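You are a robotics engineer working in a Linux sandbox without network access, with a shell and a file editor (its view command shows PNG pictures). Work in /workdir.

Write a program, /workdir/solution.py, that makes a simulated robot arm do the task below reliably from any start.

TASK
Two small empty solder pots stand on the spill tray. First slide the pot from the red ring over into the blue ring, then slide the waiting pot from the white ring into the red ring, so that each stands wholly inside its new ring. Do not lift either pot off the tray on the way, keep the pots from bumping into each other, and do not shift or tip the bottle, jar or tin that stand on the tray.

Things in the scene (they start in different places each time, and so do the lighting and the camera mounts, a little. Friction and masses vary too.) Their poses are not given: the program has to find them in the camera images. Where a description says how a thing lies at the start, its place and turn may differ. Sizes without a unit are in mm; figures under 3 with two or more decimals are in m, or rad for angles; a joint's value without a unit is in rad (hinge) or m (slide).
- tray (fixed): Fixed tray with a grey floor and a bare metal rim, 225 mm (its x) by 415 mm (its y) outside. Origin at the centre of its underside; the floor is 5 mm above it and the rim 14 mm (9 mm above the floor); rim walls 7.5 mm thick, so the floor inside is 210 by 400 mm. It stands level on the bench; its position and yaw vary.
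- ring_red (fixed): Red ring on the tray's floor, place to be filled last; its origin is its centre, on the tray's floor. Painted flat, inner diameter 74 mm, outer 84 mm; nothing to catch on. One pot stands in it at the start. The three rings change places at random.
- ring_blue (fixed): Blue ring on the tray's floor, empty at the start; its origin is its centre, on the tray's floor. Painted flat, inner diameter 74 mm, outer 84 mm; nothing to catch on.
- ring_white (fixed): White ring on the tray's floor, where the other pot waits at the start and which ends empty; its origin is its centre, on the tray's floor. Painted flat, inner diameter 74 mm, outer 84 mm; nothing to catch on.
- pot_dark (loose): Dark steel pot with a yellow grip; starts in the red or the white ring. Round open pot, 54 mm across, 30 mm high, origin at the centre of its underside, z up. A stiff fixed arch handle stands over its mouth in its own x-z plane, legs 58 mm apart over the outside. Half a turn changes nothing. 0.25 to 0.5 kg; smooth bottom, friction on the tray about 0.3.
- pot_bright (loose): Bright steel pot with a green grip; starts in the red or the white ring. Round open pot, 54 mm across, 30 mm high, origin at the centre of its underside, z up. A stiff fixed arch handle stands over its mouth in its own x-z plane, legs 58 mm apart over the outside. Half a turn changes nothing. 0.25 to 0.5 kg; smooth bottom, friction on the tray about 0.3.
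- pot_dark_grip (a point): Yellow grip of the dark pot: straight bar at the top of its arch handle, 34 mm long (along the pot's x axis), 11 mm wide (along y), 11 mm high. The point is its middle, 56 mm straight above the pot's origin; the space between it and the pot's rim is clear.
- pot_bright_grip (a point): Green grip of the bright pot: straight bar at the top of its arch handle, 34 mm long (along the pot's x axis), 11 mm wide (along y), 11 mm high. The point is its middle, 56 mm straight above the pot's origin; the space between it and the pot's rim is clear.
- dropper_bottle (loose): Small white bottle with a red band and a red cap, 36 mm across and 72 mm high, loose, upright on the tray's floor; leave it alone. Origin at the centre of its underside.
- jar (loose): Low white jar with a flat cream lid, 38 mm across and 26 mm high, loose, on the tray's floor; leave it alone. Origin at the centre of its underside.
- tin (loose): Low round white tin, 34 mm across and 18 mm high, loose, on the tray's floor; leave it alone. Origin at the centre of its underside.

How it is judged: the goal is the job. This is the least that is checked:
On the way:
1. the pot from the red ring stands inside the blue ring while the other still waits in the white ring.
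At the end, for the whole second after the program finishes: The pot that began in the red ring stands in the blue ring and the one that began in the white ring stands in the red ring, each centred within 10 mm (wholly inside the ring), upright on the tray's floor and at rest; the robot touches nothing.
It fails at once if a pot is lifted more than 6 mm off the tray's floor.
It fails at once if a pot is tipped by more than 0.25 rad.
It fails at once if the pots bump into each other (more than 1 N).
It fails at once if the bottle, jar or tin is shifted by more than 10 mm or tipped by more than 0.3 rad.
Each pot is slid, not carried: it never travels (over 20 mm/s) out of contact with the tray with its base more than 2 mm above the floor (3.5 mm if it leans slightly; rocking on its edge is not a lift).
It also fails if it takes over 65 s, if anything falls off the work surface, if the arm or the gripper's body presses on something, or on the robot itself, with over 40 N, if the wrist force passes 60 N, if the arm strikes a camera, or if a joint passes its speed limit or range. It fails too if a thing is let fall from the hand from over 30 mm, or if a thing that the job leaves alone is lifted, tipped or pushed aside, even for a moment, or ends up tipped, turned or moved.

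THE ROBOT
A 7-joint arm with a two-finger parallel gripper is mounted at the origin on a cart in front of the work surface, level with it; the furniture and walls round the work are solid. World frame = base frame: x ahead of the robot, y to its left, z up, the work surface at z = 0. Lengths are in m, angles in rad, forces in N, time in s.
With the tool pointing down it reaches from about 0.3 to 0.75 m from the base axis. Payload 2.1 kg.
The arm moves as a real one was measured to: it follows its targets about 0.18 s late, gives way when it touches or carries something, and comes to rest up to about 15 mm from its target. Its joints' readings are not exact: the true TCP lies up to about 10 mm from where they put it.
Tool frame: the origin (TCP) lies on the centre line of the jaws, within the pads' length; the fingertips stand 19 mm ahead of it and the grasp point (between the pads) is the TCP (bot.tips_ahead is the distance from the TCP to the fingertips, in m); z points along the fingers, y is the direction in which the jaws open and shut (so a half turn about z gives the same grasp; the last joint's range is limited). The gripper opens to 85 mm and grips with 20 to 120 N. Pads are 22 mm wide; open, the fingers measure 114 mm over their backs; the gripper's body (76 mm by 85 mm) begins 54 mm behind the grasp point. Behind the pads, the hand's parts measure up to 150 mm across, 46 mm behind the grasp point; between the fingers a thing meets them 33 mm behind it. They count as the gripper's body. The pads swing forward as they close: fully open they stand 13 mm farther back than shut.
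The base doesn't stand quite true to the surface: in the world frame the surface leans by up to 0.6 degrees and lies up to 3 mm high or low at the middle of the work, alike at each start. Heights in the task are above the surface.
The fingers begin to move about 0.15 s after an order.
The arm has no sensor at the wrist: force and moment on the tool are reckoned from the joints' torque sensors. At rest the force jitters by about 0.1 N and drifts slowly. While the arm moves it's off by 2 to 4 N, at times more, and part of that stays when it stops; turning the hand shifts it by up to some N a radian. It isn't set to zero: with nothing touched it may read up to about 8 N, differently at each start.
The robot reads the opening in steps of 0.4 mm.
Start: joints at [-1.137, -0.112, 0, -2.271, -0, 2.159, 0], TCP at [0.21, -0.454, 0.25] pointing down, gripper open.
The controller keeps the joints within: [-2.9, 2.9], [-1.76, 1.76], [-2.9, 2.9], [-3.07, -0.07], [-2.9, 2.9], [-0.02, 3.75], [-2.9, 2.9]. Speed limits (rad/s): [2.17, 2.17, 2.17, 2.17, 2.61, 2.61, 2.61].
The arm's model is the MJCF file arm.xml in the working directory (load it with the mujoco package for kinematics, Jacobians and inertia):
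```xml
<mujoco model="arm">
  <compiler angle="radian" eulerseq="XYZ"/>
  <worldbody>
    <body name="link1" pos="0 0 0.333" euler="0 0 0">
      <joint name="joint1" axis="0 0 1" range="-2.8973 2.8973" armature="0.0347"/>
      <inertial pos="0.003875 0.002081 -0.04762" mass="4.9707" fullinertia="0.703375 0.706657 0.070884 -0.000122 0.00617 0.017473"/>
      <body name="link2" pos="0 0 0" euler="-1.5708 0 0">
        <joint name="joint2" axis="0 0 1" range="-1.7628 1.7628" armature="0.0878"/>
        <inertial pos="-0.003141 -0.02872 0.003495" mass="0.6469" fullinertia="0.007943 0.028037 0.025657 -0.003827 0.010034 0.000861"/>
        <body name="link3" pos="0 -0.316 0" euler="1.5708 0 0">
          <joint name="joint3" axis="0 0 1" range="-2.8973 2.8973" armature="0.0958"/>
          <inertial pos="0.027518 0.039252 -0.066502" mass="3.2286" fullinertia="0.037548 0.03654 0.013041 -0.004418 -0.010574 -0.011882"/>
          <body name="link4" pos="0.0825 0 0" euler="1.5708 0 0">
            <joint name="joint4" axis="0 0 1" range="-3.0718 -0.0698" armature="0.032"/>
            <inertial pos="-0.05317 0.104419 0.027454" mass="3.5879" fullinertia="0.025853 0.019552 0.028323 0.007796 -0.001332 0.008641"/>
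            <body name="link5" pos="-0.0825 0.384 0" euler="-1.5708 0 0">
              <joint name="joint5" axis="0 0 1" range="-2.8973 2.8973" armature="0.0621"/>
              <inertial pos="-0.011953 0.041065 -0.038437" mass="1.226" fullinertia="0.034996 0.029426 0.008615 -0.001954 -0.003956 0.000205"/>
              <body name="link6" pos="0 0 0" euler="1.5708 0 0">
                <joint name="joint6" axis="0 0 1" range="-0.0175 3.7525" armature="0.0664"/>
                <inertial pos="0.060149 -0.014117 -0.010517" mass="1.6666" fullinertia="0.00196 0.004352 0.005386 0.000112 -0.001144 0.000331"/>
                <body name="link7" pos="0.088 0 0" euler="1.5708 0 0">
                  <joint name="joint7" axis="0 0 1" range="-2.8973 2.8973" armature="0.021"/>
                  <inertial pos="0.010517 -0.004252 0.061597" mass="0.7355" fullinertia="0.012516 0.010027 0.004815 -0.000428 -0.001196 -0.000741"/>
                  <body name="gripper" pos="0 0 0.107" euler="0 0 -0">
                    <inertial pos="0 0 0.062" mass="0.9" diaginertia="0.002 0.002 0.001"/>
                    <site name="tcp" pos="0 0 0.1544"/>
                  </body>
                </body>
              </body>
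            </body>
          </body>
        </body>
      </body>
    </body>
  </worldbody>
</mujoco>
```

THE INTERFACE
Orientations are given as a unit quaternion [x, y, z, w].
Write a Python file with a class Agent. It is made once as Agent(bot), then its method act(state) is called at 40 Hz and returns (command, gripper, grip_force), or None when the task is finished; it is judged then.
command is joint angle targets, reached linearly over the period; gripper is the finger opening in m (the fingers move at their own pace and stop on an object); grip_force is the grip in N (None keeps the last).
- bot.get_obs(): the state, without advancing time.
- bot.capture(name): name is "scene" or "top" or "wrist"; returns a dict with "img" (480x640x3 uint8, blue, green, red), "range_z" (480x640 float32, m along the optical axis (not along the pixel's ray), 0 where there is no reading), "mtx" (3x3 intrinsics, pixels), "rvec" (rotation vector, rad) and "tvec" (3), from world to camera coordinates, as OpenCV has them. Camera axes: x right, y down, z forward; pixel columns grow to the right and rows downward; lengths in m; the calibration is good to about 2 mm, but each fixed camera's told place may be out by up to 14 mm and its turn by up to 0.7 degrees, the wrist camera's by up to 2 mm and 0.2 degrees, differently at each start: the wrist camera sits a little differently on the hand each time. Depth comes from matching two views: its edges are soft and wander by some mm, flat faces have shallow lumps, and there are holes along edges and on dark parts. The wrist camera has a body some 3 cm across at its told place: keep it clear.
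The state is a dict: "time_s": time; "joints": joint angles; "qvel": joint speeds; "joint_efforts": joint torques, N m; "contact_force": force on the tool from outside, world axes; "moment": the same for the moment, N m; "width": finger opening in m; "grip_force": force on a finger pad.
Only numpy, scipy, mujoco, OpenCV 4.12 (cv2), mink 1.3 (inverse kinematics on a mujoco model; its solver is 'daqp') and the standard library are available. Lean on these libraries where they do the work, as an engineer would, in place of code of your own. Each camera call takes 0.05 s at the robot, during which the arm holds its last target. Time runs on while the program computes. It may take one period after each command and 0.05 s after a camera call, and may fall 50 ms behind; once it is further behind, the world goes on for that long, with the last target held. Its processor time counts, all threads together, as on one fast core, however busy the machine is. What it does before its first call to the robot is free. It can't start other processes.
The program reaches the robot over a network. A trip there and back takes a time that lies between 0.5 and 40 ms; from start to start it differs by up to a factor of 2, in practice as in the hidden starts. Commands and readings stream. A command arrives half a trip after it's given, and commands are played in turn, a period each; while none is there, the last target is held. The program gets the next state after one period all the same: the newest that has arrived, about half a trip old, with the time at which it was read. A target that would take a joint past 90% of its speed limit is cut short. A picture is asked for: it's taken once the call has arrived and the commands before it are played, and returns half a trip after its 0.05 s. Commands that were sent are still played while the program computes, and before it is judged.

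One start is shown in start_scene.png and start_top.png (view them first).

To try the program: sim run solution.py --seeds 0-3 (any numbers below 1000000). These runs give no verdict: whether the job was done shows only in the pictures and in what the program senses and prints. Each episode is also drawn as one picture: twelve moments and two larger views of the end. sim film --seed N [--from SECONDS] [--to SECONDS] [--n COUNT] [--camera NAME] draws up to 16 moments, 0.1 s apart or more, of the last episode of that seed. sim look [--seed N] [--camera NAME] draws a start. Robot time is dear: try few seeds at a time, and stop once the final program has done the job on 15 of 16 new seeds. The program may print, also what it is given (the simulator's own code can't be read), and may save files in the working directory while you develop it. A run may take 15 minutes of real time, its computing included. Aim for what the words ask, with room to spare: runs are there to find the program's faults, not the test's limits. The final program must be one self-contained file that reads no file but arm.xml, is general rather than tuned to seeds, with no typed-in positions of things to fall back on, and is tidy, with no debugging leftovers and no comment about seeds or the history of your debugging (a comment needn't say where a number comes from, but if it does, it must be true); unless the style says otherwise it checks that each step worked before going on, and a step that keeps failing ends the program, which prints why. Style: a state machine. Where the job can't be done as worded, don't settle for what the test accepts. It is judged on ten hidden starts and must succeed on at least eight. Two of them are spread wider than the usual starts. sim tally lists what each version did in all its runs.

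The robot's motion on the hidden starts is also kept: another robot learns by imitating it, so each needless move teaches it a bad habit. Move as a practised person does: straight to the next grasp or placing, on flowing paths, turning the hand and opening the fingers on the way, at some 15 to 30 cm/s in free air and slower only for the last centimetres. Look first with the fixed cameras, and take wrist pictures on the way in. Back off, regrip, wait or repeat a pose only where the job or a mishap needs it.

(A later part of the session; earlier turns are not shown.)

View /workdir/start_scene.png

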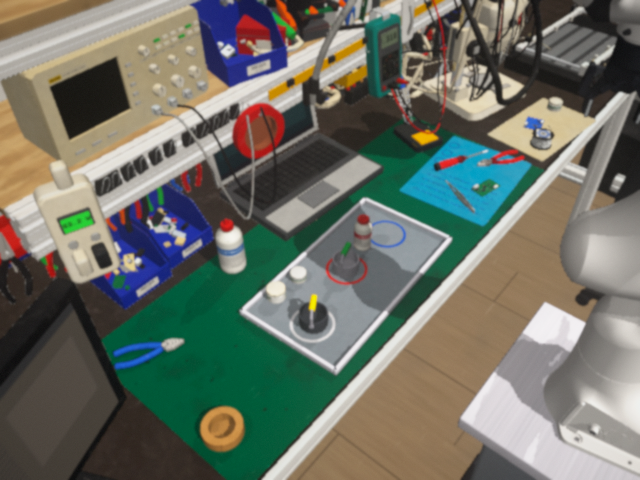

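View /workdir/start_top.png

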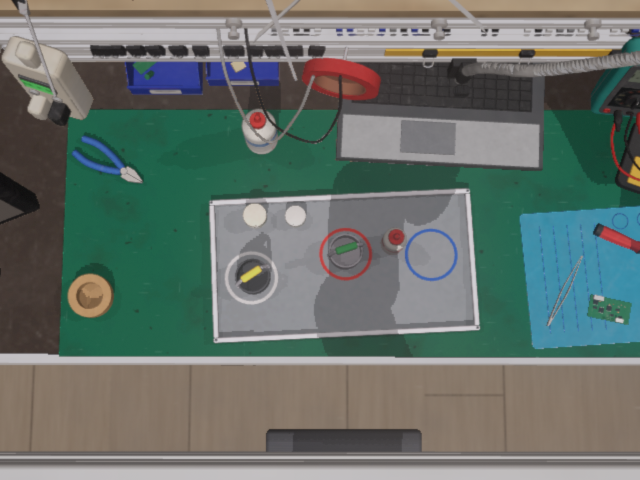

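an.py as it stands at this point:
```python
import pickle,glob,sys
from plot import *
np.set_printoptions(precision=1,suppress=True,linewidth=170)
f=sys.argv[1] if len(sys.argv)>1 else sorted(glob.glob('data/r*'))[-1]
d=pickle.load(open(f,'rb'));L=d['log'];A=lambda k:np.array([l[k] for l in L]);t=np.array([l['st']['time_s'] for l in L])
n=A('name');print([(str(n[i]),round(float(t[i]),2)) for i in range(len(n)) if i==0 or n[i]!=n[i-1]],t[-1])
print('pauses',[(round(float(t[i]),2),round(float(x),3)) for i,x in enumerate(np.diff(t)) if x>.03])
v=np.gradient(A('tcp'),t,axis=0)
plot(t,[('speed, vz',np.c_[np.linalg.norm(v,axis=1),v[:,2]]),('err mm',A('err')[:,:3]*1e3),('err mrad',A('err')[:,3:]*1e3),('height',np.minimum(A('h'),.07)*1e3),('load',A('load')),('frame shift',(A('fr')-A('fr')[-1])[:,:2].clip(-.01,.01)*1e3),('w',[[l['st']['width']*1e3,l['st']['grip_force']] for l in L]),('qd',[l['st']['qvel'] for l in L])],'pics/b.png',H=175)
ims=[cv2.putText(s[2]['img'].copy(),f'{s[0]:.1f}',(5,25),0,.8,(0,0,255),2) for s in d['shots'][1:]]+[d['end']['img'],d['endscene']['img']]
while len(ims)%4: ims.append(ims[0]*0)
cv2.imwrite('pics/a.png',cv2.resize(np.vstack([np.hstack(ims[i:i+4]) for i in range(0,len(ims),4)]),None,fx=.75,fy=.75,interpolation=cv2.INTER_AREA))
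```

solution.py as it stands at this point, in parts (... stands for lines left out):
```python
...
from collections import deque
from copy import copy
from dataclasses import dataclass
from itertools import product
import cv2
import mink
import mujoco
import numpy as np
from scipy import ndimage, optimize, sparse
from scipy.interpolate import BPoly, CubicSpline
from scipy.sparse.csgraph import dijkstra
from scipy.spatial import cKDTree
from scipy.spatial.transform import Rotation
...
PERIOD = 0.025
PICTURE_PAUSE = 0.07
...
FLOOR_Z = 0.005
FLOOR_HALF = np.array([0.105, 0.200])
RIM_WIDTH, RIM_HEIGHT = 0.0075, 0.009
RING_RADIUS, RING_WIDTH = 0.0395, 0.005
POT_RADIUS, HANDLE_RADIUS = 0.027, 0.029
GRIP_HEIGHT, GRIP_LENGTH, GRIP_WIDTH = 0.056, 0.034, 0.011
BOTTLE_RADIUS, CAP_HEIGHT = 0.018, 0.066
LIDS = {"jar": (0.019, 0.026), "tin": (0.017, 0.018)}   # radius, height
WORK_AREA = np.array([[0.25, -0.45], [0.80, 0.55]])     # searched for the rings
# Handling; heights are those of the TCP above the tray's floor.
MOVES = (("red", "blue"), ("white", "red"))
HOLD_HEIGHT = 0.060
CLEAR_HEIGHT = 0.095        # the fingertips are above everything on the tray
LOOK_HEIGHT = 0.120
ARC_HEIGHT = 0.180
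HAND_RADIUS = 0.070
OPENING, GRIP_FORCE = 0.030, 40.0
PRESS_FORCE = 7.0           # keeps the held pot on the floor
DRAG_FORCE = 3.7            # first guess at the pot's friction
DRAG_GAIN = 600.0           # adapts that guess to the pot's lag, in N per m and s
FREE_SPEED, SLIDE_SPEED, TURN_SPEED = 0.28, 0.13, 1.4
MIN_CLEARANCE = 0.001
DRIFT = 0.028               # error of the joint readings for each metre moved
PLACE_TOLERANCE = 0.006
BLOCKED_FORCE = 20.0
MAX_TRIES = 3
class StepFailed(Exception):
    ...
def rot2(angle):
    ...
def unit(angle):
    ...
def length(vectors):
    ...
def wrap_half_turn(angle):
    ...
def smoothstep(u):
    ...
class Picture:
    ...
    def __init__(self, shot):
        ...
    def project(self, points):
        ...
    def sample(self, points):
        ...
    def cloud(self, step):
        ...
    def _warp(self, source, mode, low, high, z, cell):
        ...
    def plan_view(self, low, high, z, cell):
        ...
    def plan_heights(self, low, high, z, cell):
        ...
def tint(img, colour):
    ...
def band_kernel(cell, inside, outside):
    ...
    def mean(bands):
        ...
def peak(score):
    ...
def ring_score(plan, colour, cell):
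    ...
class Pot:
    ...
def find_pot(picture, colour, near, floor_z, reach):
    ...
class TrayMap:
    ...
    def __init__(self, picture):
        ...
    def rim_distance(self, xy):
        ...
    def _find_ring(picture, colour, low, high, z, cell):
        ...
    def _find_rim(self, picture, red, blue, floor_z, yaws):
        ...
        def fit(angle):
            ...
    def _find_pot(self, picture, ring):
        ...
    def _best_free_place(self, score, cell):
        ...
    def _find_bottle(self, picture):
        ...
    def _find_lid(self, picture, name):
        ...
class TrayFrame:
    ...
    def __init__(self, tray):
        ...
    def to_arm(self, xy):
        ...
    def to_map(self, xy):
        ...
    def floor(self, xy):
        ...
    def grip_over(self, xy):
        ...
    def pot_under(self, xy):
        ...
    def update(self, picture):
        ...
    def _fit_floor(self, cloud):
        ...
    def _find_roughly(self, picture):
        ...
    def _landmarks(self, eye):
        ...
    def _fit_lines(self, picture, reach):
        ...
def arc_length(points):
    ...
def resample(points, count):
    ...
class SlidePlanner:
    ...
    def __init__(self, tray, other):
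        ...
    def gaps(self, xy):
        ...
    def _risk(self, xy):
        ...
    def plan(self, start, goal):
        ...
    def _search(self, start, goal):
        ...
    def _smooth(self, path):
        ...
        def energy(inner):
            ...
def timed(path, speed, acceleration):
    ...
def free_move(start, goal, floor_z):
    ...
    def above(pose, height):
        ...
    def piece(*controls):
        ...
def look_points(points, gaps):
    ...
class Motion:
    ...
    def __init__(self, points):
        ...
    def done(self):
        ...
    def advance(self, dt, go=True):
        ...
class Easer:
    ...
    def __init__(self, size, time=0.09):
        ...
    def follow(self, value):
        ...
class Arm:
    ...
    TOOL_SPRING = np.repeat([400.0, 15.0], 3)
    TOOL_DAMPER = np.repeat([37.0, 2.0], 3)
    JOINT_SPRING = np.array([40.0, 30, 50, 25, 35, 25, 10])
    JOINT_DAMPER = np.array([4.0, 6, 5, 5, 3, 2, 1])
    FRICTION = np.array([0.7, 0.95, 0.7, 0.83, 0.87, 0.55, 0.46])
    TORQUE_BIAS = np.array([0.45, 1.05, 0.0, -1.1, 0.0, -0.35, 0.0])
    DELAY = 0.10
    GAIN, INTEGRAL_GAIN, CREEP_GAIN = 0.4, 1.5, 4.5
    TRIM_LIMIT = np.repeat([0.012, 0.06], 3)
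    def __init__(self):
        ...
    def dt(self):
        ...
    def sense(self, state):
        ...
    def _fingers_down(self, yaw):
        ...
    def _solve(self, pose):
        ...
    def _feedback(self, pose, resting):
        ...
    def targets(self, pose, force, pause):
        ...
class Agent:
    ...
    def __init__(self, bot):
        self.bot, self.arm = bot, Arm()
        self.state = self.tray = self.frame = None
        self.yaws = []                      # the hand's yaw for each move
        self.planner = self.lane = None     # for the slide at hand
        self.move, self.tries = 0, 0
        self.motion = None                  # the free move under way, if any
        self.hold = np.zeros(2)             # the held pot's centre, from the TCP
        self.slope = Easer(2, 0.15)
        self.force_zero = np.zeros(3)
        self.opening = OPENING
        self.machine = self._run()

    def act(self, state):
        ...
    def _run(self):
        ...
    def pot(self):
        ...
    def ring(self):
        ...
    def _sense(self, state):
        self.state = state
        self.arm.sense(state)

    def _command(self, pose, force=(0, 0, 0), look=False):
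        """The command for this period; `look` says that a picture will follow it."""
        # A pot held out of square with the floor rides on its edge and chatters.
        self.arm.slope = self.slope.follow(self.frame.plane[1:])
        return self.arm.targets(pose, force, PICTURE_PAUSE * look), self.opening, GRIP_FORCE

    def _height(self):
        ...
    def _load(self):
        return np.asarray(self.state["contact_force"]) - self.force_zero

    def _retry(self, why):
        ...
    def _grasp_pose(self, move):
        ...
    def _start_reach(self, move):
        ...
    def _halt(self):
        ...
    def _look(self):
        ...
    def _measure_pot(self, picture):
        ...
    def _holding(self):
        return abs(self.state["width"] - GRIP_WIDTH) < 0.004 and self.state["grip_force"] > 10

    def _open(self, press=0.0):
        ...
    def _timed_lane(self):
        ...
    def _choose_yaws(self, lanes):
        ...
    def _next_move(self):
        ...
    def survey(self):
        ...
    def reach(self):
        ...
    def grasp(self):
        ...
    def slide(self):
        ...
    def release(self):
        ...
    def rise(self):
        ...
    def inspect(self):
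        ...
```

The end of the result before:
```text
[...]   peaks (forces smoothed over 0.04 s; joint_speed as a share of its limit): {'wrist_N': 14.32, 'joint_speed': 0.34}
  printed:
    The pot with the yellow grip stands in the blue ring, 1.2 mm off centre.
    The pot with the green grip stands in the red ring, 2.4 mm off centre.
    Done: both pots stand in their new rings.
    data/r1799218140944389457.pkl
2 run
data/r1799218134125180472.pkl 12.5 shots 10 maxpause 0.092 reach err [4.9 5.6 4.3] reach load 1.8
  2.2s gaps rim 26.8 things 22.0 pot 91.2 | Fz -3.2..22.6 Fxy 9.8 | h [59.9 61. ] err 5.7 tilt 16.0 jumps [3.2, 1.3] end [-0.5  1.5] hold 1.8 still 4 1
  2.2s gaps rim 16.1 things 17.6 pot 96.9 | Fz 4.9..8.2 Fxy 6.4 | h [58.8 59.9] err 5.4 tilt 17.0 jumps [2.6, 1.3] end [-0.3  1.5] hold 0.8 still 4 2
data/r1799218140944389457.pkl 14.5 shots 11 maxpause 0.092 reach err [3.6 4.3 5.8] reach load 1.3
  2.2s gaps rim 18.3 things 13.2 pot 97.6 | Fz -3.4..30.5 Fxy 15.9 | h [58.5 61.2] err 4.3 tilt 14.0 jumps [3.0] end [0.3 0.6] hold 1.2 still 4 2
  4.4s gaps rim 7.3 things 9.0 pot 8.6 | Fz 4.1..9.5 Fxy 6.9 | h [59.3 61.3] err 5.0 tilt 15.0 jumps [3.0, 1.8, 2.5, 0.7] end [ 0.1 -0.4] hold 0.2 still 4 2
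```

```bash
cd /workdir; cat > t8.py <<'E'
import pickle,glob,sys
from solution import *
np.set_printoptions(precision=2,suppress=True,linewidth=190)
for f in sorted(glob.glob('data/r*'))[-int(sys.argv[1]):]:
    L=pickle.load(open(f,'rb'))['log'];A=lambda k:np.array([l[k] for l in L]);n=A('name');ld=A('load');t=np.array([l['st']['time_s'] for l in L]);v=np.gradient(A('tcp'),t,axis=0)
    for m in (0,1):
        i=np.nonzero((n=='slide')&(A('move')==m))[0][10:]
        if not len(i): continue
        r=ndimage.uniform_filter1d(abs(np.diff(ld[i,2],prepend=ld[i[0],2])),6);k=i[r.argmax()];y=L[k]['pose'][3]
        print(f[-9:],m,'rough',r.max().round(1),'v',v[k,:2],'in tool',v[k,:2]@rot2(y),'yaw',round(y,2),'mu~',(length(ld[i,:2]).mean()/(ld[i,2].mean()+3.7)).round(2),'max vx',v[i,0].max().round(2), 'Fz',ld[i,2].min().round(1),ld[i,2].mean().round(1))
E
python t8.py 17
mk(){ { sed "$2" solution.py; sed "s/r=super().act(st)/r=super().act(st); r=None if s.move else r/" wrap.txt; } > v_$1.py; sim run v_$1.py --seeds 106 | grep -E "peaks|data/"; }
mk grip80 's/0.030, 40.0/0.030, 90.0/'; mk grip20 's/0.030, 40.0/0.030, 20.0/'; mk press4 's/PRESS_FORCE = 7.0/PRESS_FORCE = 4.0/'; python t8.py 3
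```

```text
20512.pkl 0 rough 1.4 v [-0.02  0.1 ] in tool [-0.07  0.07] yaw -0.6 mu~ 0.35 max vx 0.0 Fz 3.9 6.8
20512.pkl 1 rough 1.8 v [-0.01  0.11] in tool [-0.04  0.11] yaw -0.21 mu~ 0.36 max vx 0.12 Fz 3.9 6.5
37218.pkl 0 rough 1.8 v [0.01 0.14] in tool [-0.07  0.12] yaw -0.62 mu~ 0.44 max vx 0.08 Fz 4.4 6.7
37218.pkl 1 rough 1.1 v [ 0.04 -0.13] in tool [-0.04 -0.13] yaw 0.64 mu~ 0.4 max vx 0.04 Fz 4.3 6.5
86032.pkl 0 rough 1.2 v [-0.02 -0.12] in tool [-0.07 -0.09] yaw 0.5 mu~ 0.44 max vx 0.06 Fz 5.7 7.1
86032.pkl 1 rough 1.1 v [-0.05 -0.13] in tool [-0.04 -0.13] yaw -0.05 mu~ 0.46 max vx 0.03 Fz 4.5 6.0
86470.pkl 0 rough 1.2 v [0.02 0.05] in tool [-0.03  0.04] yaw -0.94 mu~ 0.49 max vx 0.04 Fz 4.3 6.5
86470.pkl 1 rough 2.5 v [-0.14 -0.05] in tool [ 0.   -0.15] yaw -1.21 mu~ 0.43 max vx 0.05 Fz 3.7 5.9
54577.pkl 0 rough 1.3 v [-0.03  0.1 ] in tool [0.03 0.1 ] yaw 0.52 mu~ 0.33 max vx 0.02 Fz 4.5 6.7
54577.pkl 1 rough 1.1 v [-0.06 -0.12] in tool [-0.13  0.  ] yaw 1.15 mu~ 0.38 max vx 0.09 Fz 3.9 6.5
02135.pkl 0 rough 1.2 v [ 0.09 -0.1 ] in tool [-0.02 -0.13] yaw 0.87 mu~ 0.34 max vx 0.09 Fz 5.0 7.0
02135.pkl 1 rough 1.3 v [-0.01  0.07] in tool [ 0.07 -0.03] yaw 2.01 mu~ 0.38 max vx 0.11 Fz 5.4 7.4
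37115.pkl 0 rough 1.1 v [-0.11 -0.04] in tool [-0.11  0.01] yaw 0.44 mu~ 0.4 max vx 0.11 Fz 5.5 6.8
37115.pkl 1 rough 1.4 v [-0.04  0.14] in tool [-0.15  0.03] yaw -1.09 mu~ 0.38 max vx 0.12 Fz 4.3 6.9
89554.pkl 0 rough 1.4 v [0.06 0.12] in tool [-0.08  0.11] yaw -1.1 mu~ 0.35 max vx 0.1 Fz 5.5 7.0
89554.pkl 1 rough 1.7 v [-0.05  0.13] in tool [-0.14  0.  ] yaw -1.15 mu~ 0.39 max vx 0.13 Fz 4.1 6.5
16279.pkl 0 rough 0.8 v [ 0.02 -0.13] in tool [ 0.13 -0.02] yaw -1.32 mu~ 0.35 max vx 0.09 Fz 5.2 6.5
16279.pkl 1 rough 1.8 v [ 0.03 -0.13] in tool [0.13 0.01] yaw -1.38 mu~ 0.4 max vx 0.13 Fz 3.8 6.4
59229.pkl 0 rough 16.0 v [ 0.03 -0.01] in tool [ 0.04 -0.  ] yaw -0.39 mu~ 0.47 max vx 0.12 Fz -2.6 6.3
59229.pkl 1 rough 9.9 v [ 0.08 -0.05] in tool [ 0.09 -0.01] yaw -0.46 mu~ 0.45 max vx 0.12 Fz -2.3 6.3
31429.pkl 0 rough 1.6 v [ 0.   -0.13] in tool [ 0.01 -0.13] yaw -0.05 mu~ 0.37 max vx 0.13 Fz 4.1 5.9
31429.pkl 1 rough 1.5 v [-0.04 -0.13] in tool [-0.14  0.02] yaw 1.41 mu~ 0.43 max vx 0.13 Fz 5.0 6.7
19412.pkl 0 rough 1.3 v [ 0.03 -0.11] in tool [ 0.1  -0.05] yaw -0.81 mu~ 0.41 max vx 0.04 Fz 3.5 6.1
19412.pkl 1 rough 1.4 v [0.04 0.11] in tool [-0.06  0.11] yaw -0.81 mu~ 0.33 max vx 0.11 Fz 4.9 7.2
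88052.pkl 0 rough 28.5 v [ 0.06 -0.09] in tool [ 0.09 -0.06] yaw -0.32 mu~ 0.53 max vx 0.08 Fz -4.5 6.0
88052.pkl 1 rough 1.5 v [-0.    0.09] in tool [-0.06  0.06] yaw -0.75 mu~ 0.47 max vx 0.14 Fz 4.1 6.6
84221.pkl 0 rough 1.6 v [0.02 0.13] in tool [0.06 0.11] yaw 0.32 mu~ 0.37 max vx 0.1 Fz 5.1 6.9
84221.pkl 1 rough 1.4 v [0.06 0.12] in tool [0.13 0.02] yaw 0.96 mu~ 0.41 max vx 0.12 Fz 4.4 6.7
36871.pkl 0 rough 1.4 v [ 0.01 -0.12] in tool [-0.   -0.12] yaw 0.12 mu~ 0.34 max vx 0.11 Fz 2.7 6.1
36871.pkl 1 rough 1.3 v [-0.02  0.12] in tool [-0.12  0.03] yaw -1.2 mu~ 0.38 max vx 0.1 Fz 4.7 6.8
80472.pkl 0 rough 19.4 v [ 0. -0.] in tool [ 0. -0.] yaw -0.39 mu~ 0.47 max vx 0.12 Fz -3.2 6.1
80472.pkl 1 rough 1.6 v [0.08 0.01] in tool [0.07 0.04] yaw -0.45 mu~ 0.43 max vx 0.12 Fz 4.9 6.3
89457.pkl 0 rough 22.4 v [ 0.04 -0.12] in tool [ 0.08 -0.1 ] yaw -0.33 mu~ 0.56 max vx 0.08 Fz -3.4 6.0
89457.pkl 1 rough 1.5 v [-0.    0.09] in tool [-0.06  0.06] yaw -0.76 mu~ 0.49 max vx 0.14 Fz 4.1 6.1
  peaks (forces smoothed over 0.04 s; joint_speed as a share of its limit): {'wrist_N': 12.02, 'joint_speed': 0.34}
    data/r1799218212168548323.pkl
  peaks (forces smoothed over 0.04 s; joint_speed as a share of its limit): {'wrist_N': 15.53, 'joint_speed': 0.34}
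    data/r1799218261948741657.pkl
  peaks (forces smoothed over 0.04 s; joint_speed as a share of its limit): {'wrist_N': 8.07, 'joint_speed': 0.34}
    data/r1799218306508029495.pkl
48323.pkl 0 rough 11.4 v [ 0.08 -0.11] in tool [ 0.11 -0.08] yaw -0.33 mu~ 0.55 max vx 0.08 Fz -2.7 6.0
41657.pkl 0 rough 32.4 v [ 0.03 -0.13] in tool [ 0.07 -0.12] yaw -0.33 mu~ 0.54 max vx 0.08 Fz -3.5 6.9
29495.pkl 0 rough 10.3 v [ 0.05 -0.11] in tool [ 0.08 -0.09] yaw -0.32 mu~ 0.6 max vx 0.08 Fz -3.9 3.2
```

```bash
cd /workdir; mk(){ { sed "$2" solution.py; sed "s/r=super().act(st)/r=super().act(st); r=None if s.move else r/" wrap.txt; } > v_$1.py; sim run v_$1.py --seeds 101,106 | grep -E "seed.*ran|peaks|data/"; }
mk a 's/0.030, 40.0/0.030, 110.0/; s/PRESS_FORCE = 7.0/PRESS_FORCE = 5.5/';  python t8.py 2; python summ.py 2; python an.py
```

View /workdir/pics/b.png

```text
seed 101: ran (8.13 s, 0.13 s of it while the program computed)
  peaks (forces smoothed over 0.04 s; joint_speed as a share of its limit): {'wrist_N': 7.41, 'joint_speed': 0.32}
    data/r1799218374478434241.pkl
seed 106: ran (8.31 s, 0.07 s of it while the program computed)
  peaks (forces smoothed over 0.04 s; joint_speed as a share of its limit): {'wrist_N': 10.71, 'joint_speed': 0.34}
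    data/r1799218373784761342.pkl
61342.pkl 0 rough 10.8 v [ 0.06 -0.08] in tool [ 0.08 -0.06] yaw -0.33 mu~ 0.64 max vx 0.08 Fz -3.2 4.0
34241.pkl 0 rough 2.0 v [ 0.12 -0.05] in tool [ 0.13 -0.  ] yaw -0.39 mu~ 0.49 max vx 0.12 Fz 2.8 4.8
data/r1799218373784761342.pkl 6.8 shots 5 maxpause 0.083 reach err [3.6 4.1 3.7] reach load 0.9
  2.2s gaps rim 18.5 things 13.1 pot 97.7 | Fz -3.2..20.0 Fxy 10.9 | h [58.8 61.5] err 3.6 tilt 12.0 jumps [3.0] end [-0.2  0.5] hold 1.2 still 4 2
data/r1799218374478434241.pkl 6.6 shots 6 maxpause 0.092 reach err [3.2 3.6 3.1] reach load 1.3
  2.2s gaps rim 26.8 things 21.9 pot 91.1 | Fz 2.8..7.0 Fxy 6.4 | h [60.2 61.3] err 4.7 tilt 14.0 jumps [3.1, 1.3] end [-0.2  1.4] hold 1.9 still 4 1
[('survey', 0.0), ('reach', 0.22), ('grasp', 3.39), ('slide', 3.69), ('release', 5.94), ('rise', 6.19)] 6.6167
pauses [(0.0, 0.217), (2.17, 0.092), (2.56, 0.083), (5.02, 0.092), (5.41, 0.083)]
```

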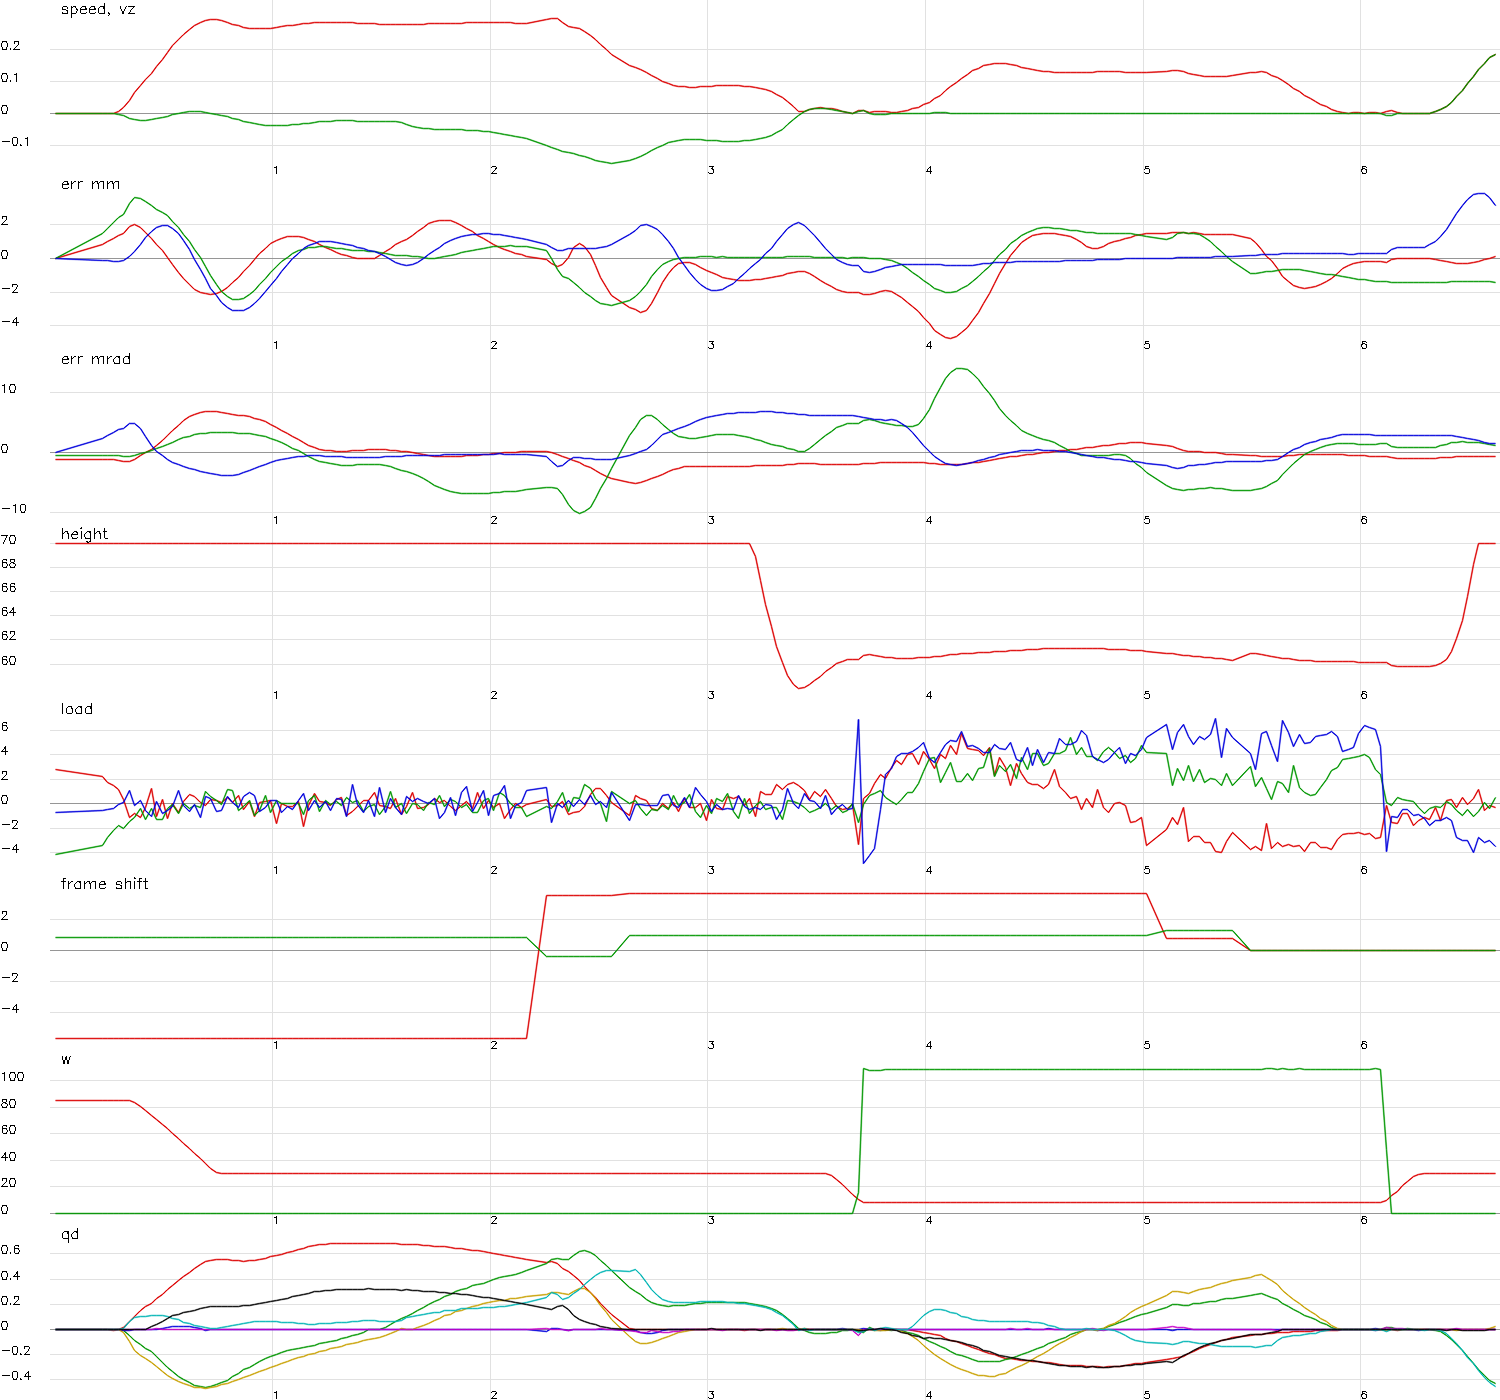

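```bash
cd /workdir; head -8 ed.py > ed6.py; cat >> ed6.py <<'E'
rep("OPENING, GRIP_FORCE = 0.030, 40.0\n","OPENING = 0.030\nGRIP_FORCE = 105.0          # firm, as a pot that pivots between the pads chatters\n")
rep("PRESS_FORCE = 7.0 ","PRESS_FORCE = 5.8 ")
rep("DRAG_FORCE = 3.7","DRAG_FORCE = 3.6")
rep("""abs(self.state["width"] - GRIP_WIDTH) < 0.004 and""","""0.4 < self.state["width"] / GRIP_WIDTH < 1.4 and""")
rep("""        # A pot held out of square with the floor rides on its edge and chatters.
""","""        # Held square to the floor, a pot stands on its whole base.
""")
rep("""        self.force_zero = np.zeros(3)
""","""        self.force = np.zeros(3)            # the contact force, smoothed
        self.force_zero = np.zeros(3)       # its reading in free air
""")
rep("""        self.arm.sense(state)
""","""        self.arm.sense(state)
        self.force += 0.3 * (np.asarray(state["contact_force"]) - self.force)
""")
rep("""return np.asarray(self.state["contact_force"]) - self.force_zero""","return self.force - self.force_zero")
open('solution.py','w').write(s)
E
python ed6.py; sed -i "s/load=s._load()/load=s.state['contact_force']-s.force_zero/" wrap.txt; cat solution.py wrap.txt > dev.py; sim run dev.py --seeds 200-207 | grep -v drawn; python summ.py 8
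```

```text
seed 200: ran (14.82 s, 0.12 s of it while the program computed)
  peaks (forces smoothed over 0.04 s; joint_speed as a share of its limit): {'wrist_N': 7.73, 'joint_speed': 0.3}
  printed:
    The pot with the green grip stands in the blue ring, 2.8 mm off centre.
    The pot with the yellow grip stands in the red ring, 1.0 mm off centre.
    Done: both pots stand in their new rings.
    data/r1799218492865633912.pkl
seed 201: ran (13.81 s, 0.13 s of it while the program computed)
  peaks (forces smoothed over 0.04 s; joint_speed as a share of its limit): {'wrist_N': 7.86, 'joint_speed': 0.3}
  printed:
    The pot with the green grip stands in the blue ring, 1.7 mm off centre.
    The pot with the yellow grip stands in the red ring, 3.2 mm off centre.
    Done: both pots stand in their new rings.
    data/r1799218475592666052.pkl
seed 202: ran (13.77 s, 0.14 s of it while the program computed)
  peaks (forces smoothed over 0.04 s; joint_speed as a share of its limit): {'wrist_N': 7.67, 'joint_speed': 0.53}
  printed:
    The pot with the yellow grip stands in the blue ring, 4.1 mm off centre.
    The pot with the green grip stands in the red ring, 2.8 mm off centre.
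    Done: both pots stand in their new rings.
    data/r1799218471560059828.pkl
seed 203: ran (13.7 s, 0.16 s of it while the program computed)
  peaks (forces smoothed over 0.04 s; joint_speed as a share of its limit): {'wrist_N': 7.81, 'joint_speed': 0.33}
  printed:
    The pot with the green grip stands in the blue ring, 1.6 mm off centre.
    The pot with the yellow grip stands in the red ring, 1.1 mm off centre.
    Done: both pots stand in their new rings.
    data/r1799218485388311280.pkl
seed 204: ran (15.05 s, 0.12 s of it while the program computed)
  peaks (forces smoothed over 0.04 s; joint_speed as a share of its limit): {'wrist_N': 9.19, 'joint_speed': 0.67}
  printed:
    The pot with the yellow grip stands in the blue ring, 1.5 mm off centre.
    The pot with the green grip stands in the red ring, 2.2 mm off centre.
    Done: both pots stand in their new rings.
    data/r1799218531747218353.pkl
seed 205: ran (16.1 s, 0.35 s of it while the program computed)
  peaks (forces smoothed over 0.04 s; joint_speed as a share of its limit): {'wrist_N': 8.83, 'joint_speed': 0.34}
  printed:
    The pot with the green grip stands in the blue ring, 1.5 mm off centre.
    The pot with the yellow grip stands in the red ring, 2.6 mm off centre.
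    Done: both pots stand in their new rings.
    data/r1799218553676205744.pkl
seed 206: ran (14.44 s, 0.12 s of it while the program computed)
  peaks (forces smoothed over 0.04 s; joint_speed as a share of its limit): {'wrist_N': 9.35, 'joint_speed': 0.28}
  printed:
    The pot with the yellow grip stands in the blue ring, 0.9 mm off centre.
    The pot with the green grip stands in the red ring, 1.2 mm off centre.
    Done: both pots stand in their new rings.
    data/r1799218558896813683.pkl
seed 207: ran (15.46 s, 0.12 s of it while the program computed)
  peaks (forces smoothed over 0.04 s; joint_speed as a share of its limit): {'wrist_N': 7.64, 'joint_speed': 0.73}
  printed:
    The pot with the green grip stands in the blue ring, 2.7 mm off centre.
    The pot with the yellow grip stands in the red ring, 0.4 mm off centre.
    Done: both pots stand in their new rings.
    data/r1799218558307077695.pkl
8 run
data/r1799218471560059828.pkl 12.3 shots 8 maxpause 0.092 reach err [4.9 5.6 4.1] reach load 1.2
  2.1s gaps rim 27.1 things 23.6 pot 83.3 | Fz 3.9..7.8 Fxy 6.5 | h [60.3 62.3] err 4.1000000000000005 tilt 13.0 jumps [4.2] end [ 0.6 -2.4] hold 1.8 still 4 2
  2.0s gaps rim 31.0 things 20.9 pot 100.9 | Fz 3.4..6.9 Fxy 5.2 | h [59.3 60.7] err 3.2 tilt 12.0 jumps [3.2] end [-1.5 -2.2] hold 0.7 still 5 2
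data/r1799218475592666052.pkl 12.3 shots 9 maxpause 0.092 reach err [4.1 5.9 5.5] reach load 2.4
  1.9s gaps rim 21.8 things 21.1 pot 86.5 | Fz 4.2..7.5 Fxy 5.4 | h [60.3 62.3] err 3.2 tilt 9.0 jumps [3.6] end [ 1.8 -0.2] hold 0.0 still 4 2
  3.2s gaps rim 15.2 things 32.8 pot 14.7 | Fz 2.6..6.7 Fxy 5.8 | h [60.  61.3] err 4.7 tilt 14.0 jumps [2.3, 3.3] end [-1.   1.2] hold 0.4 still 4 2
data/r1799218485388311280.pkl 12.2 shots 8 maxpause 0.092 reach err [3.9 6.9 4.1] reach load 1.7
  1.8s gaps rim 17.9 things 26.9 pot 109.1 | Fz 4.0..8.2 Fxy 6.9 | h [60.1 61.3] err 3.0 tilt 8.0 jumps [2.8] end [ 2.5 -0.7] hold 0.1 still 4 2
  2.0s gaps rim 15.3 things 35.9 pot 98.7 | Fz 2.5..7.3 Fxy 4.8 | h [58.8 60.1] err 2.9 tilt 4.0 jumps [3.6] end [3.  0.3] hold 1.4 still 12 2
data/r1799218492865633912.pkl 13.3 shots 10 maxpause 0.092 reach err [3.7 5.1 5.2] reach load 1.5
  2.2s gaps rim 15.4 things 19.7 pot 105.5 | Fz 3.2..7.6 Fxy 6.5 | h [60.  61.6] err 3.9 tilt 11.0 jumps [2.8] end [ 0.9 -0.4] hold 1.6 still 5 2
  4.0s gaps rim 6.8 things 7.1 pot 12.5 | Fz 2.9..7.3 Fxy 6.4 | h [60.  61.1] err 3.5 tilt 12.0 jumps [3.4, 0.1, 2.6] end [0.  0.7] hold 1.1 still 5 2
data/r1799218531747218353.pkl 13.5 shots 10 maxpause 0.092 reach err [2.6 5.5 6. ] reach load 1.2
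  1.6s gaps rim 30.9 things 30.1 pot 113.1 | Fz -2.5..15.0 Fxy 9.5 | h [59.8 60.8] err 3.4 tilt 9.0 jumps [2.6] end [ 0.  -0.2] hold 0.7 still 5 2
  3.3s gaps rim 8.7 things 35.2 pot 10.8 | Fz 3.4..8.3 Fxy 6.3 | h [59.1 60.8] err 3.0 tilt 8.0 jumps [3.4, 2.5, 0.4] end [-0.4 -0.7] hold 0.3 still 4 2
data/r1799218553676205744.pkl 14.6 shots 11 maxpause 0.092 reach err [3.4 4.4 6.1] reach load 1.5
  2.1s gaps rim 22.0 things 20.8 pot 89.5 | Fz 3.4..6.8 Fxy 4.9 | h [60.2 61.4] err 4.8999999999999995 tilt 14.0 jumps [2.3] end [-0.2  0.8] hold 0.3 still 4 2
  4.1s gaps rim 4.8 things 18.3 pot 7.9 | Fz 2.5..8.1 Fxy 6.6 | h [59.6 61.7] err 4.3 tilt 14.0 jumps [4.2, 1.2, 2.1, 0.3] end [1.3 0.5] hold 0.3 still 5 2
data/r1799218558307077695.pkl 14.0 shots 11 maxpause 0.092 reach err [3.8 5.  6.1] reach load 2.2
  2.3s gaps rim 16.3 things 20.5 pot 90.6 | Fz 3.4..7.2 Fxy 5.7 | h [59.9 61.4] err 3.2 tilt 9.0 jumps [2.0, 1.1] end [ 1.3 -0. ] hold 1.5 still 5 2
  4.1s gaps rim 9.5 things 13.7 pot 9.5 | Fz 2.7..7.0 Fxy 6.6 | h [59.3 60.8] err 4.3 tilt 14.0 jumps [2.4, 1.7, 2.9] end [0.9 0.7] hold 0.8 still 5 3
data/r1799218558896813683.pkl 12.9 shots 11 maxpause 0.092 reach err [3.2 4.7 6.2] reach load 1.7
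  3.5s gaps rim 18.8 things 18.4 pot 21.4 | Fz 2.7..8.2 Fxy 6.3 | h [59.7 62.5] err 5.1000000000000005 tilt 15.0 jumps [3.9, 3.0, 1.8] end [ 1. -1.] hold 1.7 still 3 3
  2.4s gaps rim 24.8 things 21.4 pot 83.3 | Fz 3.7..7.5 Fxy 6.3 | h [58.6 60.2] err 4.8999999999999995 tilt 16.0 jumps [1.8, 0.8] end [-0.3 -0.4] hold 0.9 still 5 1
```

```bash
cd /workdir; cat > t9.py <<'E'
import pickle,glob
from solution import *
for f in sorted(glob.glob('data/r*'))[-8:]:
    d=pickle.load(open(f,'rb'));M=TrayMap(Picture(d['top']));P=Picture(d['end']);o=[]
    for a,b in MOVES:
        p=find_pot(P,M.pots[a].colour,M.rings[b],M.floor_z,.025);o.append(p and round(length(p.xy-M.rings[b])*1e3,1))
    print(*o)
E
python t9.py; sim run solution.py --seeds 208-215 | grep -v drawn; sim tally | tail -4; ls -t pics | head -8
python - <<'E'
import cv2,glob,numpy as np
fs=[sorted(glob.glob(f'pics/film_*_{s}.png'))[-1] for s in range(208,216)]
I=[cv2.resize(cv2.imread(f)[675:],None,fx=.75,fy=.75,interpolation=cv2.INTER_AREA) for f in fs]
cv2.imwrite('pics/a.png',np.vstack([np.hstack(I[i:i+2]) for i in range(0,8,2)]))
E
```

View /workdir/pics/a.png

```text
None None
1.5 None
0.5 None
2.4 None
1.9 None
2.2 None
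2.2 None
0.9 None
seed 208: ran (13.55 s, 0.23 s of it while the program computed)
  peaks (forces smoothed over 0.04 s; joint_speed as a share of its limit): {'wrist_N': 8.43, 'joint_speed': 0.53}
  printed:
    The pot with the green grip stands in the blue ring, 3.0 mm off centre.
    The pot with the yellow grip stands in the red ring, 1.1 mm off centre.
    Done: both pots stand in their new rings.
seed 209: ran (15.12 s, 0.34 s of it while the program computed)
  peaks (forces smoothed over 0.04 s; joint_speed as a share of its limit): {'wrist_N': 9.34, 'joint_speed': 0.77}
  printed:
    The pot with the yellow grip stands in the blue ring, 3.2 mm off centre.
    The pot with the green grip stands in the red ring, 2.8 mm off centre.
    Done: both pots stand in their new rings.
seed 210: ran (13.12 s, 0.28 s of it while the program computed)
  peaks (forces smoothed over 0.04 s; joint_speed as a share of its limit): {'wrist_N': 9.17, 'joint_speed': 0.35}
  printed:
    The pot with the yellow grip stands in the blue ring, 1.8 mm off centre.
    The pot with the green grip stands in the red ring, 2.1 mm off centre.
    Done: both pots stand in their new rings.
seed 211: ran (14.65 s, 0.22 s of it while the program computed)
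  peaks (forces smoothed over 0.04 s; joint_speed as a share of its limit): {'wrist_N': 9.73, 'joint_speed': 0.62}
  printed:
    The pot with the yellow grip stands in the blue ring, 0.8 mm off centre.
    The pot with the green grip stands in the red ring, 1.5 mm off centre.
    Done: both pots stand in their new rings.
seed 212: ran (16.03 s, 0.12 s of it while the program computed)
  peaks (forces smoothed over 0.04 s; joint_speed as a share of its limit): {'wrist_N': 8.5, 'joint_speed': 0.78}
  printed:
    The pot with the yellow grip stands in the blue ring, 2.7 mm off centre.
    The pot with the green grip stands in the red ring, 0.2 mm off centre.
    Done: both pots stand in their new rings.
seed 213: ran (15.37 s, 0.11 s of it while the program computed)
  peaks (forces smoothed over 0.04 s; joint_speed as a share of its limit): {'wrist_N': 9.03, 'joint_speed': 0.71}
  printed:
    The pot with the green grip stands in the blue ring, 4.2 mm off centre.
    The pot with the yellow grip stands in the red ring, 2.1 mm off centre.
    Done: both pots stand in their new rings.
seed 214: ran (13.29 s, 0.19 s of it while the program computed)
  peaks (forces smoothed over 0.04 s; joint_speed as a share of its limit): {'wrist_N': 9.29, 'joint_speed': 0.33}
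  printed:
    The pot with the yellow grip stands in the blue ring, 1.7 mm off centre.
    The pot with the green grip stands in the red ring, 4.0 mm off centre.
    Done: both pots stand in their new rings.
seed 215: ran (15.16 s, 0.18 s of it while the program computed)
  peaks (forces smoothed over 0.04 s; joint_speed as a share of its limit): {'wrist_N': 7.59, 'joint_speed': 0.34}
  printed:
    The pot with the yellow grip stands in the blue ring, 3.1 mm off centre.
    The pot with the green grip stands in the red ring, 0.6 mm off centre.
    Done: both pots stand in their new rings.
8 run
version 10, v_press4.py: 1 runs, on seeds 106; peak wrist force 8 N, highest fall 0 mm, largest shift of a thing to be left alone 0 mm
version 11, v_a.py: 2 runs, on seeds 101,106; peak wrist force 11 N, highest fall 0 mm, largest shift of a thing to be left alone 0 mm
version 12, dev.py: 8 runs, on seeds 200-207; peak wrist force 9 N, highest fall 0 mm, largest shift of a thing to be left alone 0 mm
version 13, solution.py as it stands: 8 runs, on seeds 208-215; peak wrist force 10 N, highest fall 0 mm, largest shift of a thing to be left alone 0 mm
film_53_215.png
film_53_214.png
film_53_213.png
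film_53_212.png
film_53_211.png
film_53_210.png
film_53_209.png
film_53_208.png
```

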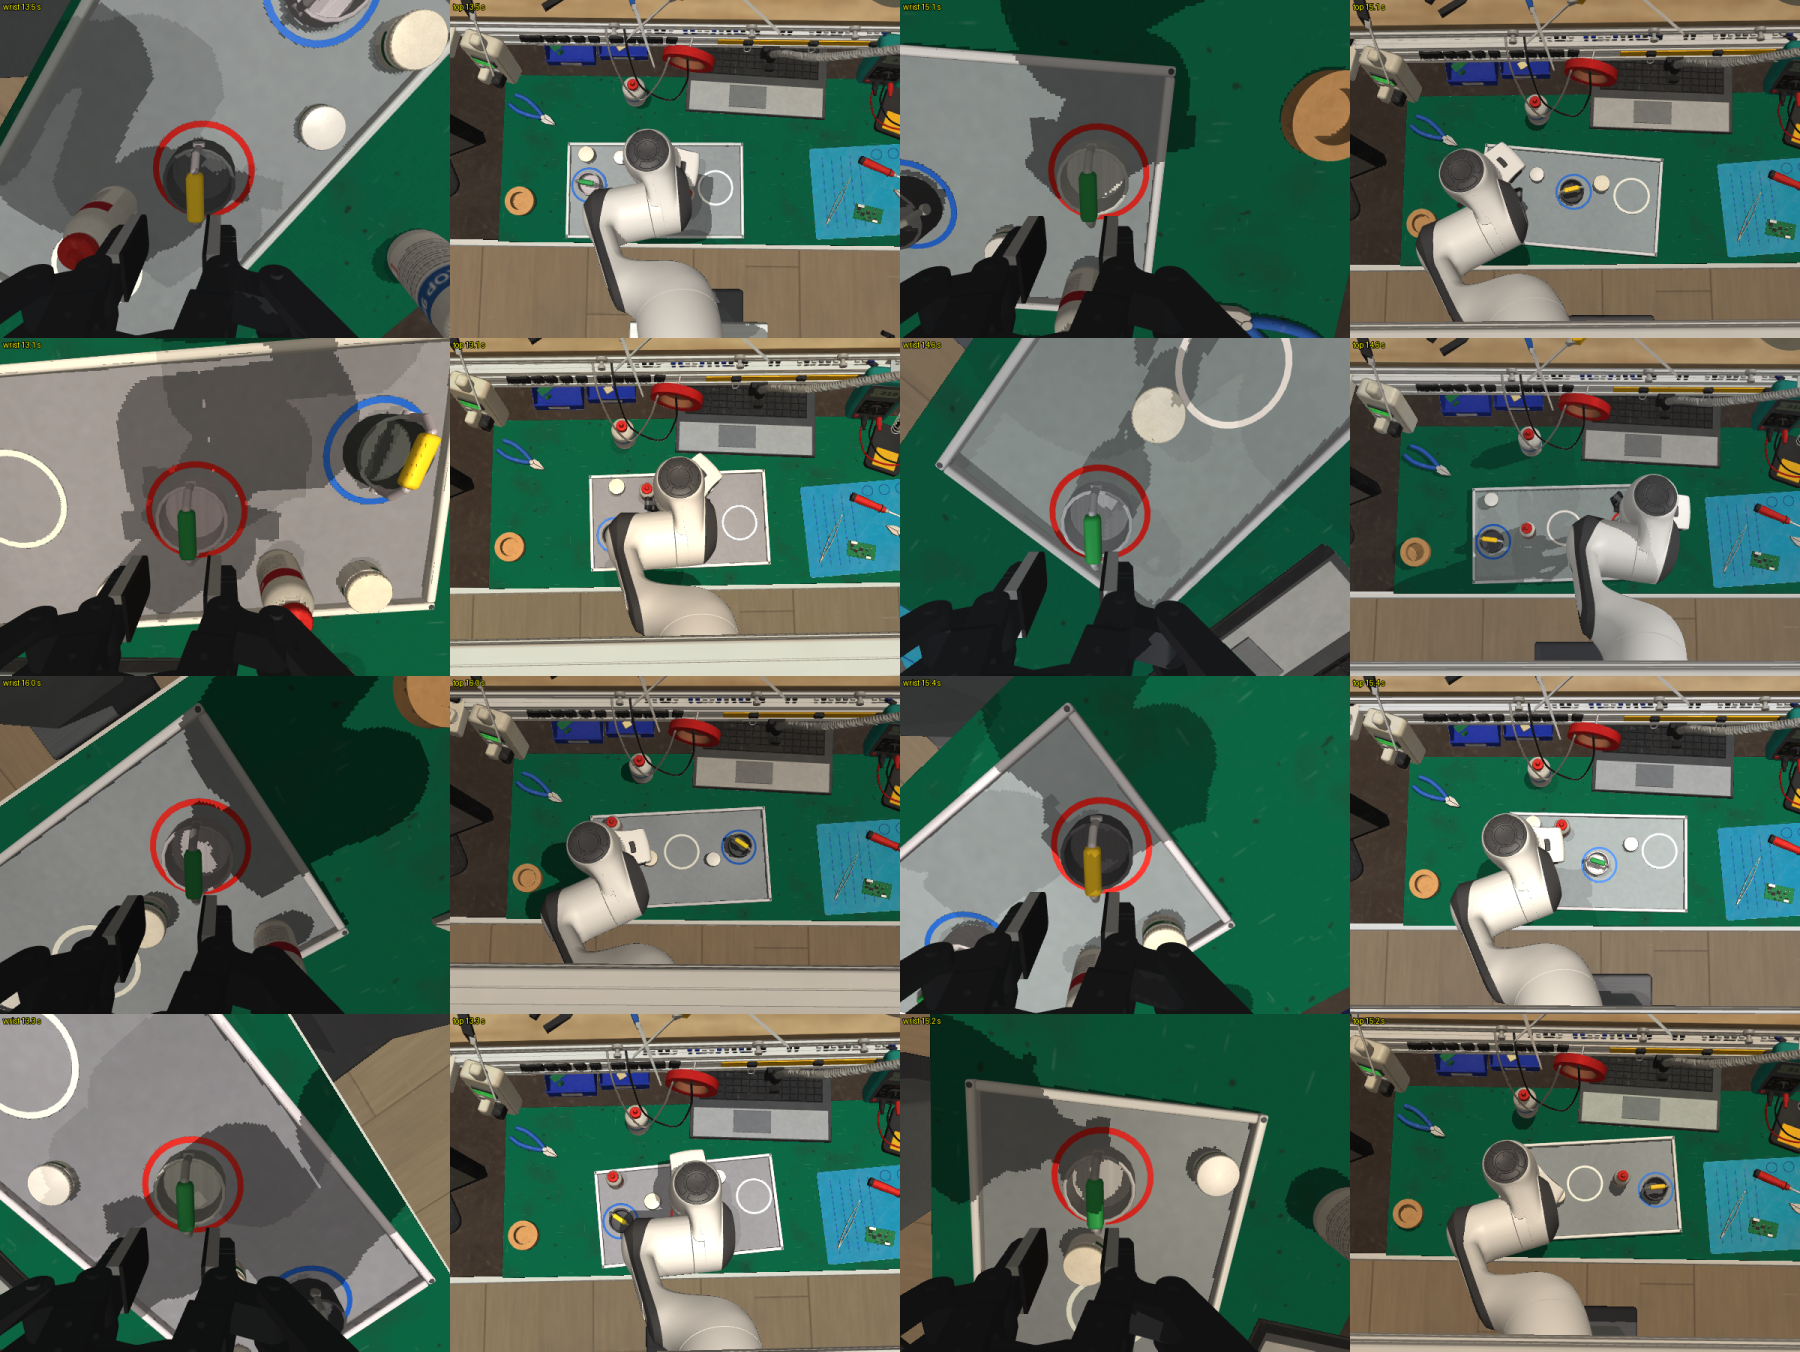

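```bash
cd /workdir; python - <<'E'
import ast,re
s=open('solution.py').read();t=ast.parse(s)
n={x.id for x in ast.walk(t) if isinstance(x,ast.Name)}|{x.name for x in ast.walk(t) if isinstance(x,(ast.FunctionDef,ast.ClassDef))}|{a.name for x in ast.walk(t) if isinstance(x,(ast.Import,ast.ImportFrom)) for a in x.names}
print('used once:',[k for k in n if len(re.findall(r'\b'+k+r'\b',s))==1 and k not in dir(__builtins__)])
E
grep -niE "seed|debug|pickle| open\(" solution.py; cmp <(cat solution.py wrap.txt) dev.py && echo same-code; mkdir -p scratch; mv t[0-9].py v*.py ed*.py loc*.py an.py summ.py plot.py p1.py exp1.py grab.py dev.py wrap.txt data scratch/; ls
```

```text
used once: ['numpy', 'Agent']
same-code
arm.xml
pics
scratch
solution.py
start_scene.png
start_top.png
```

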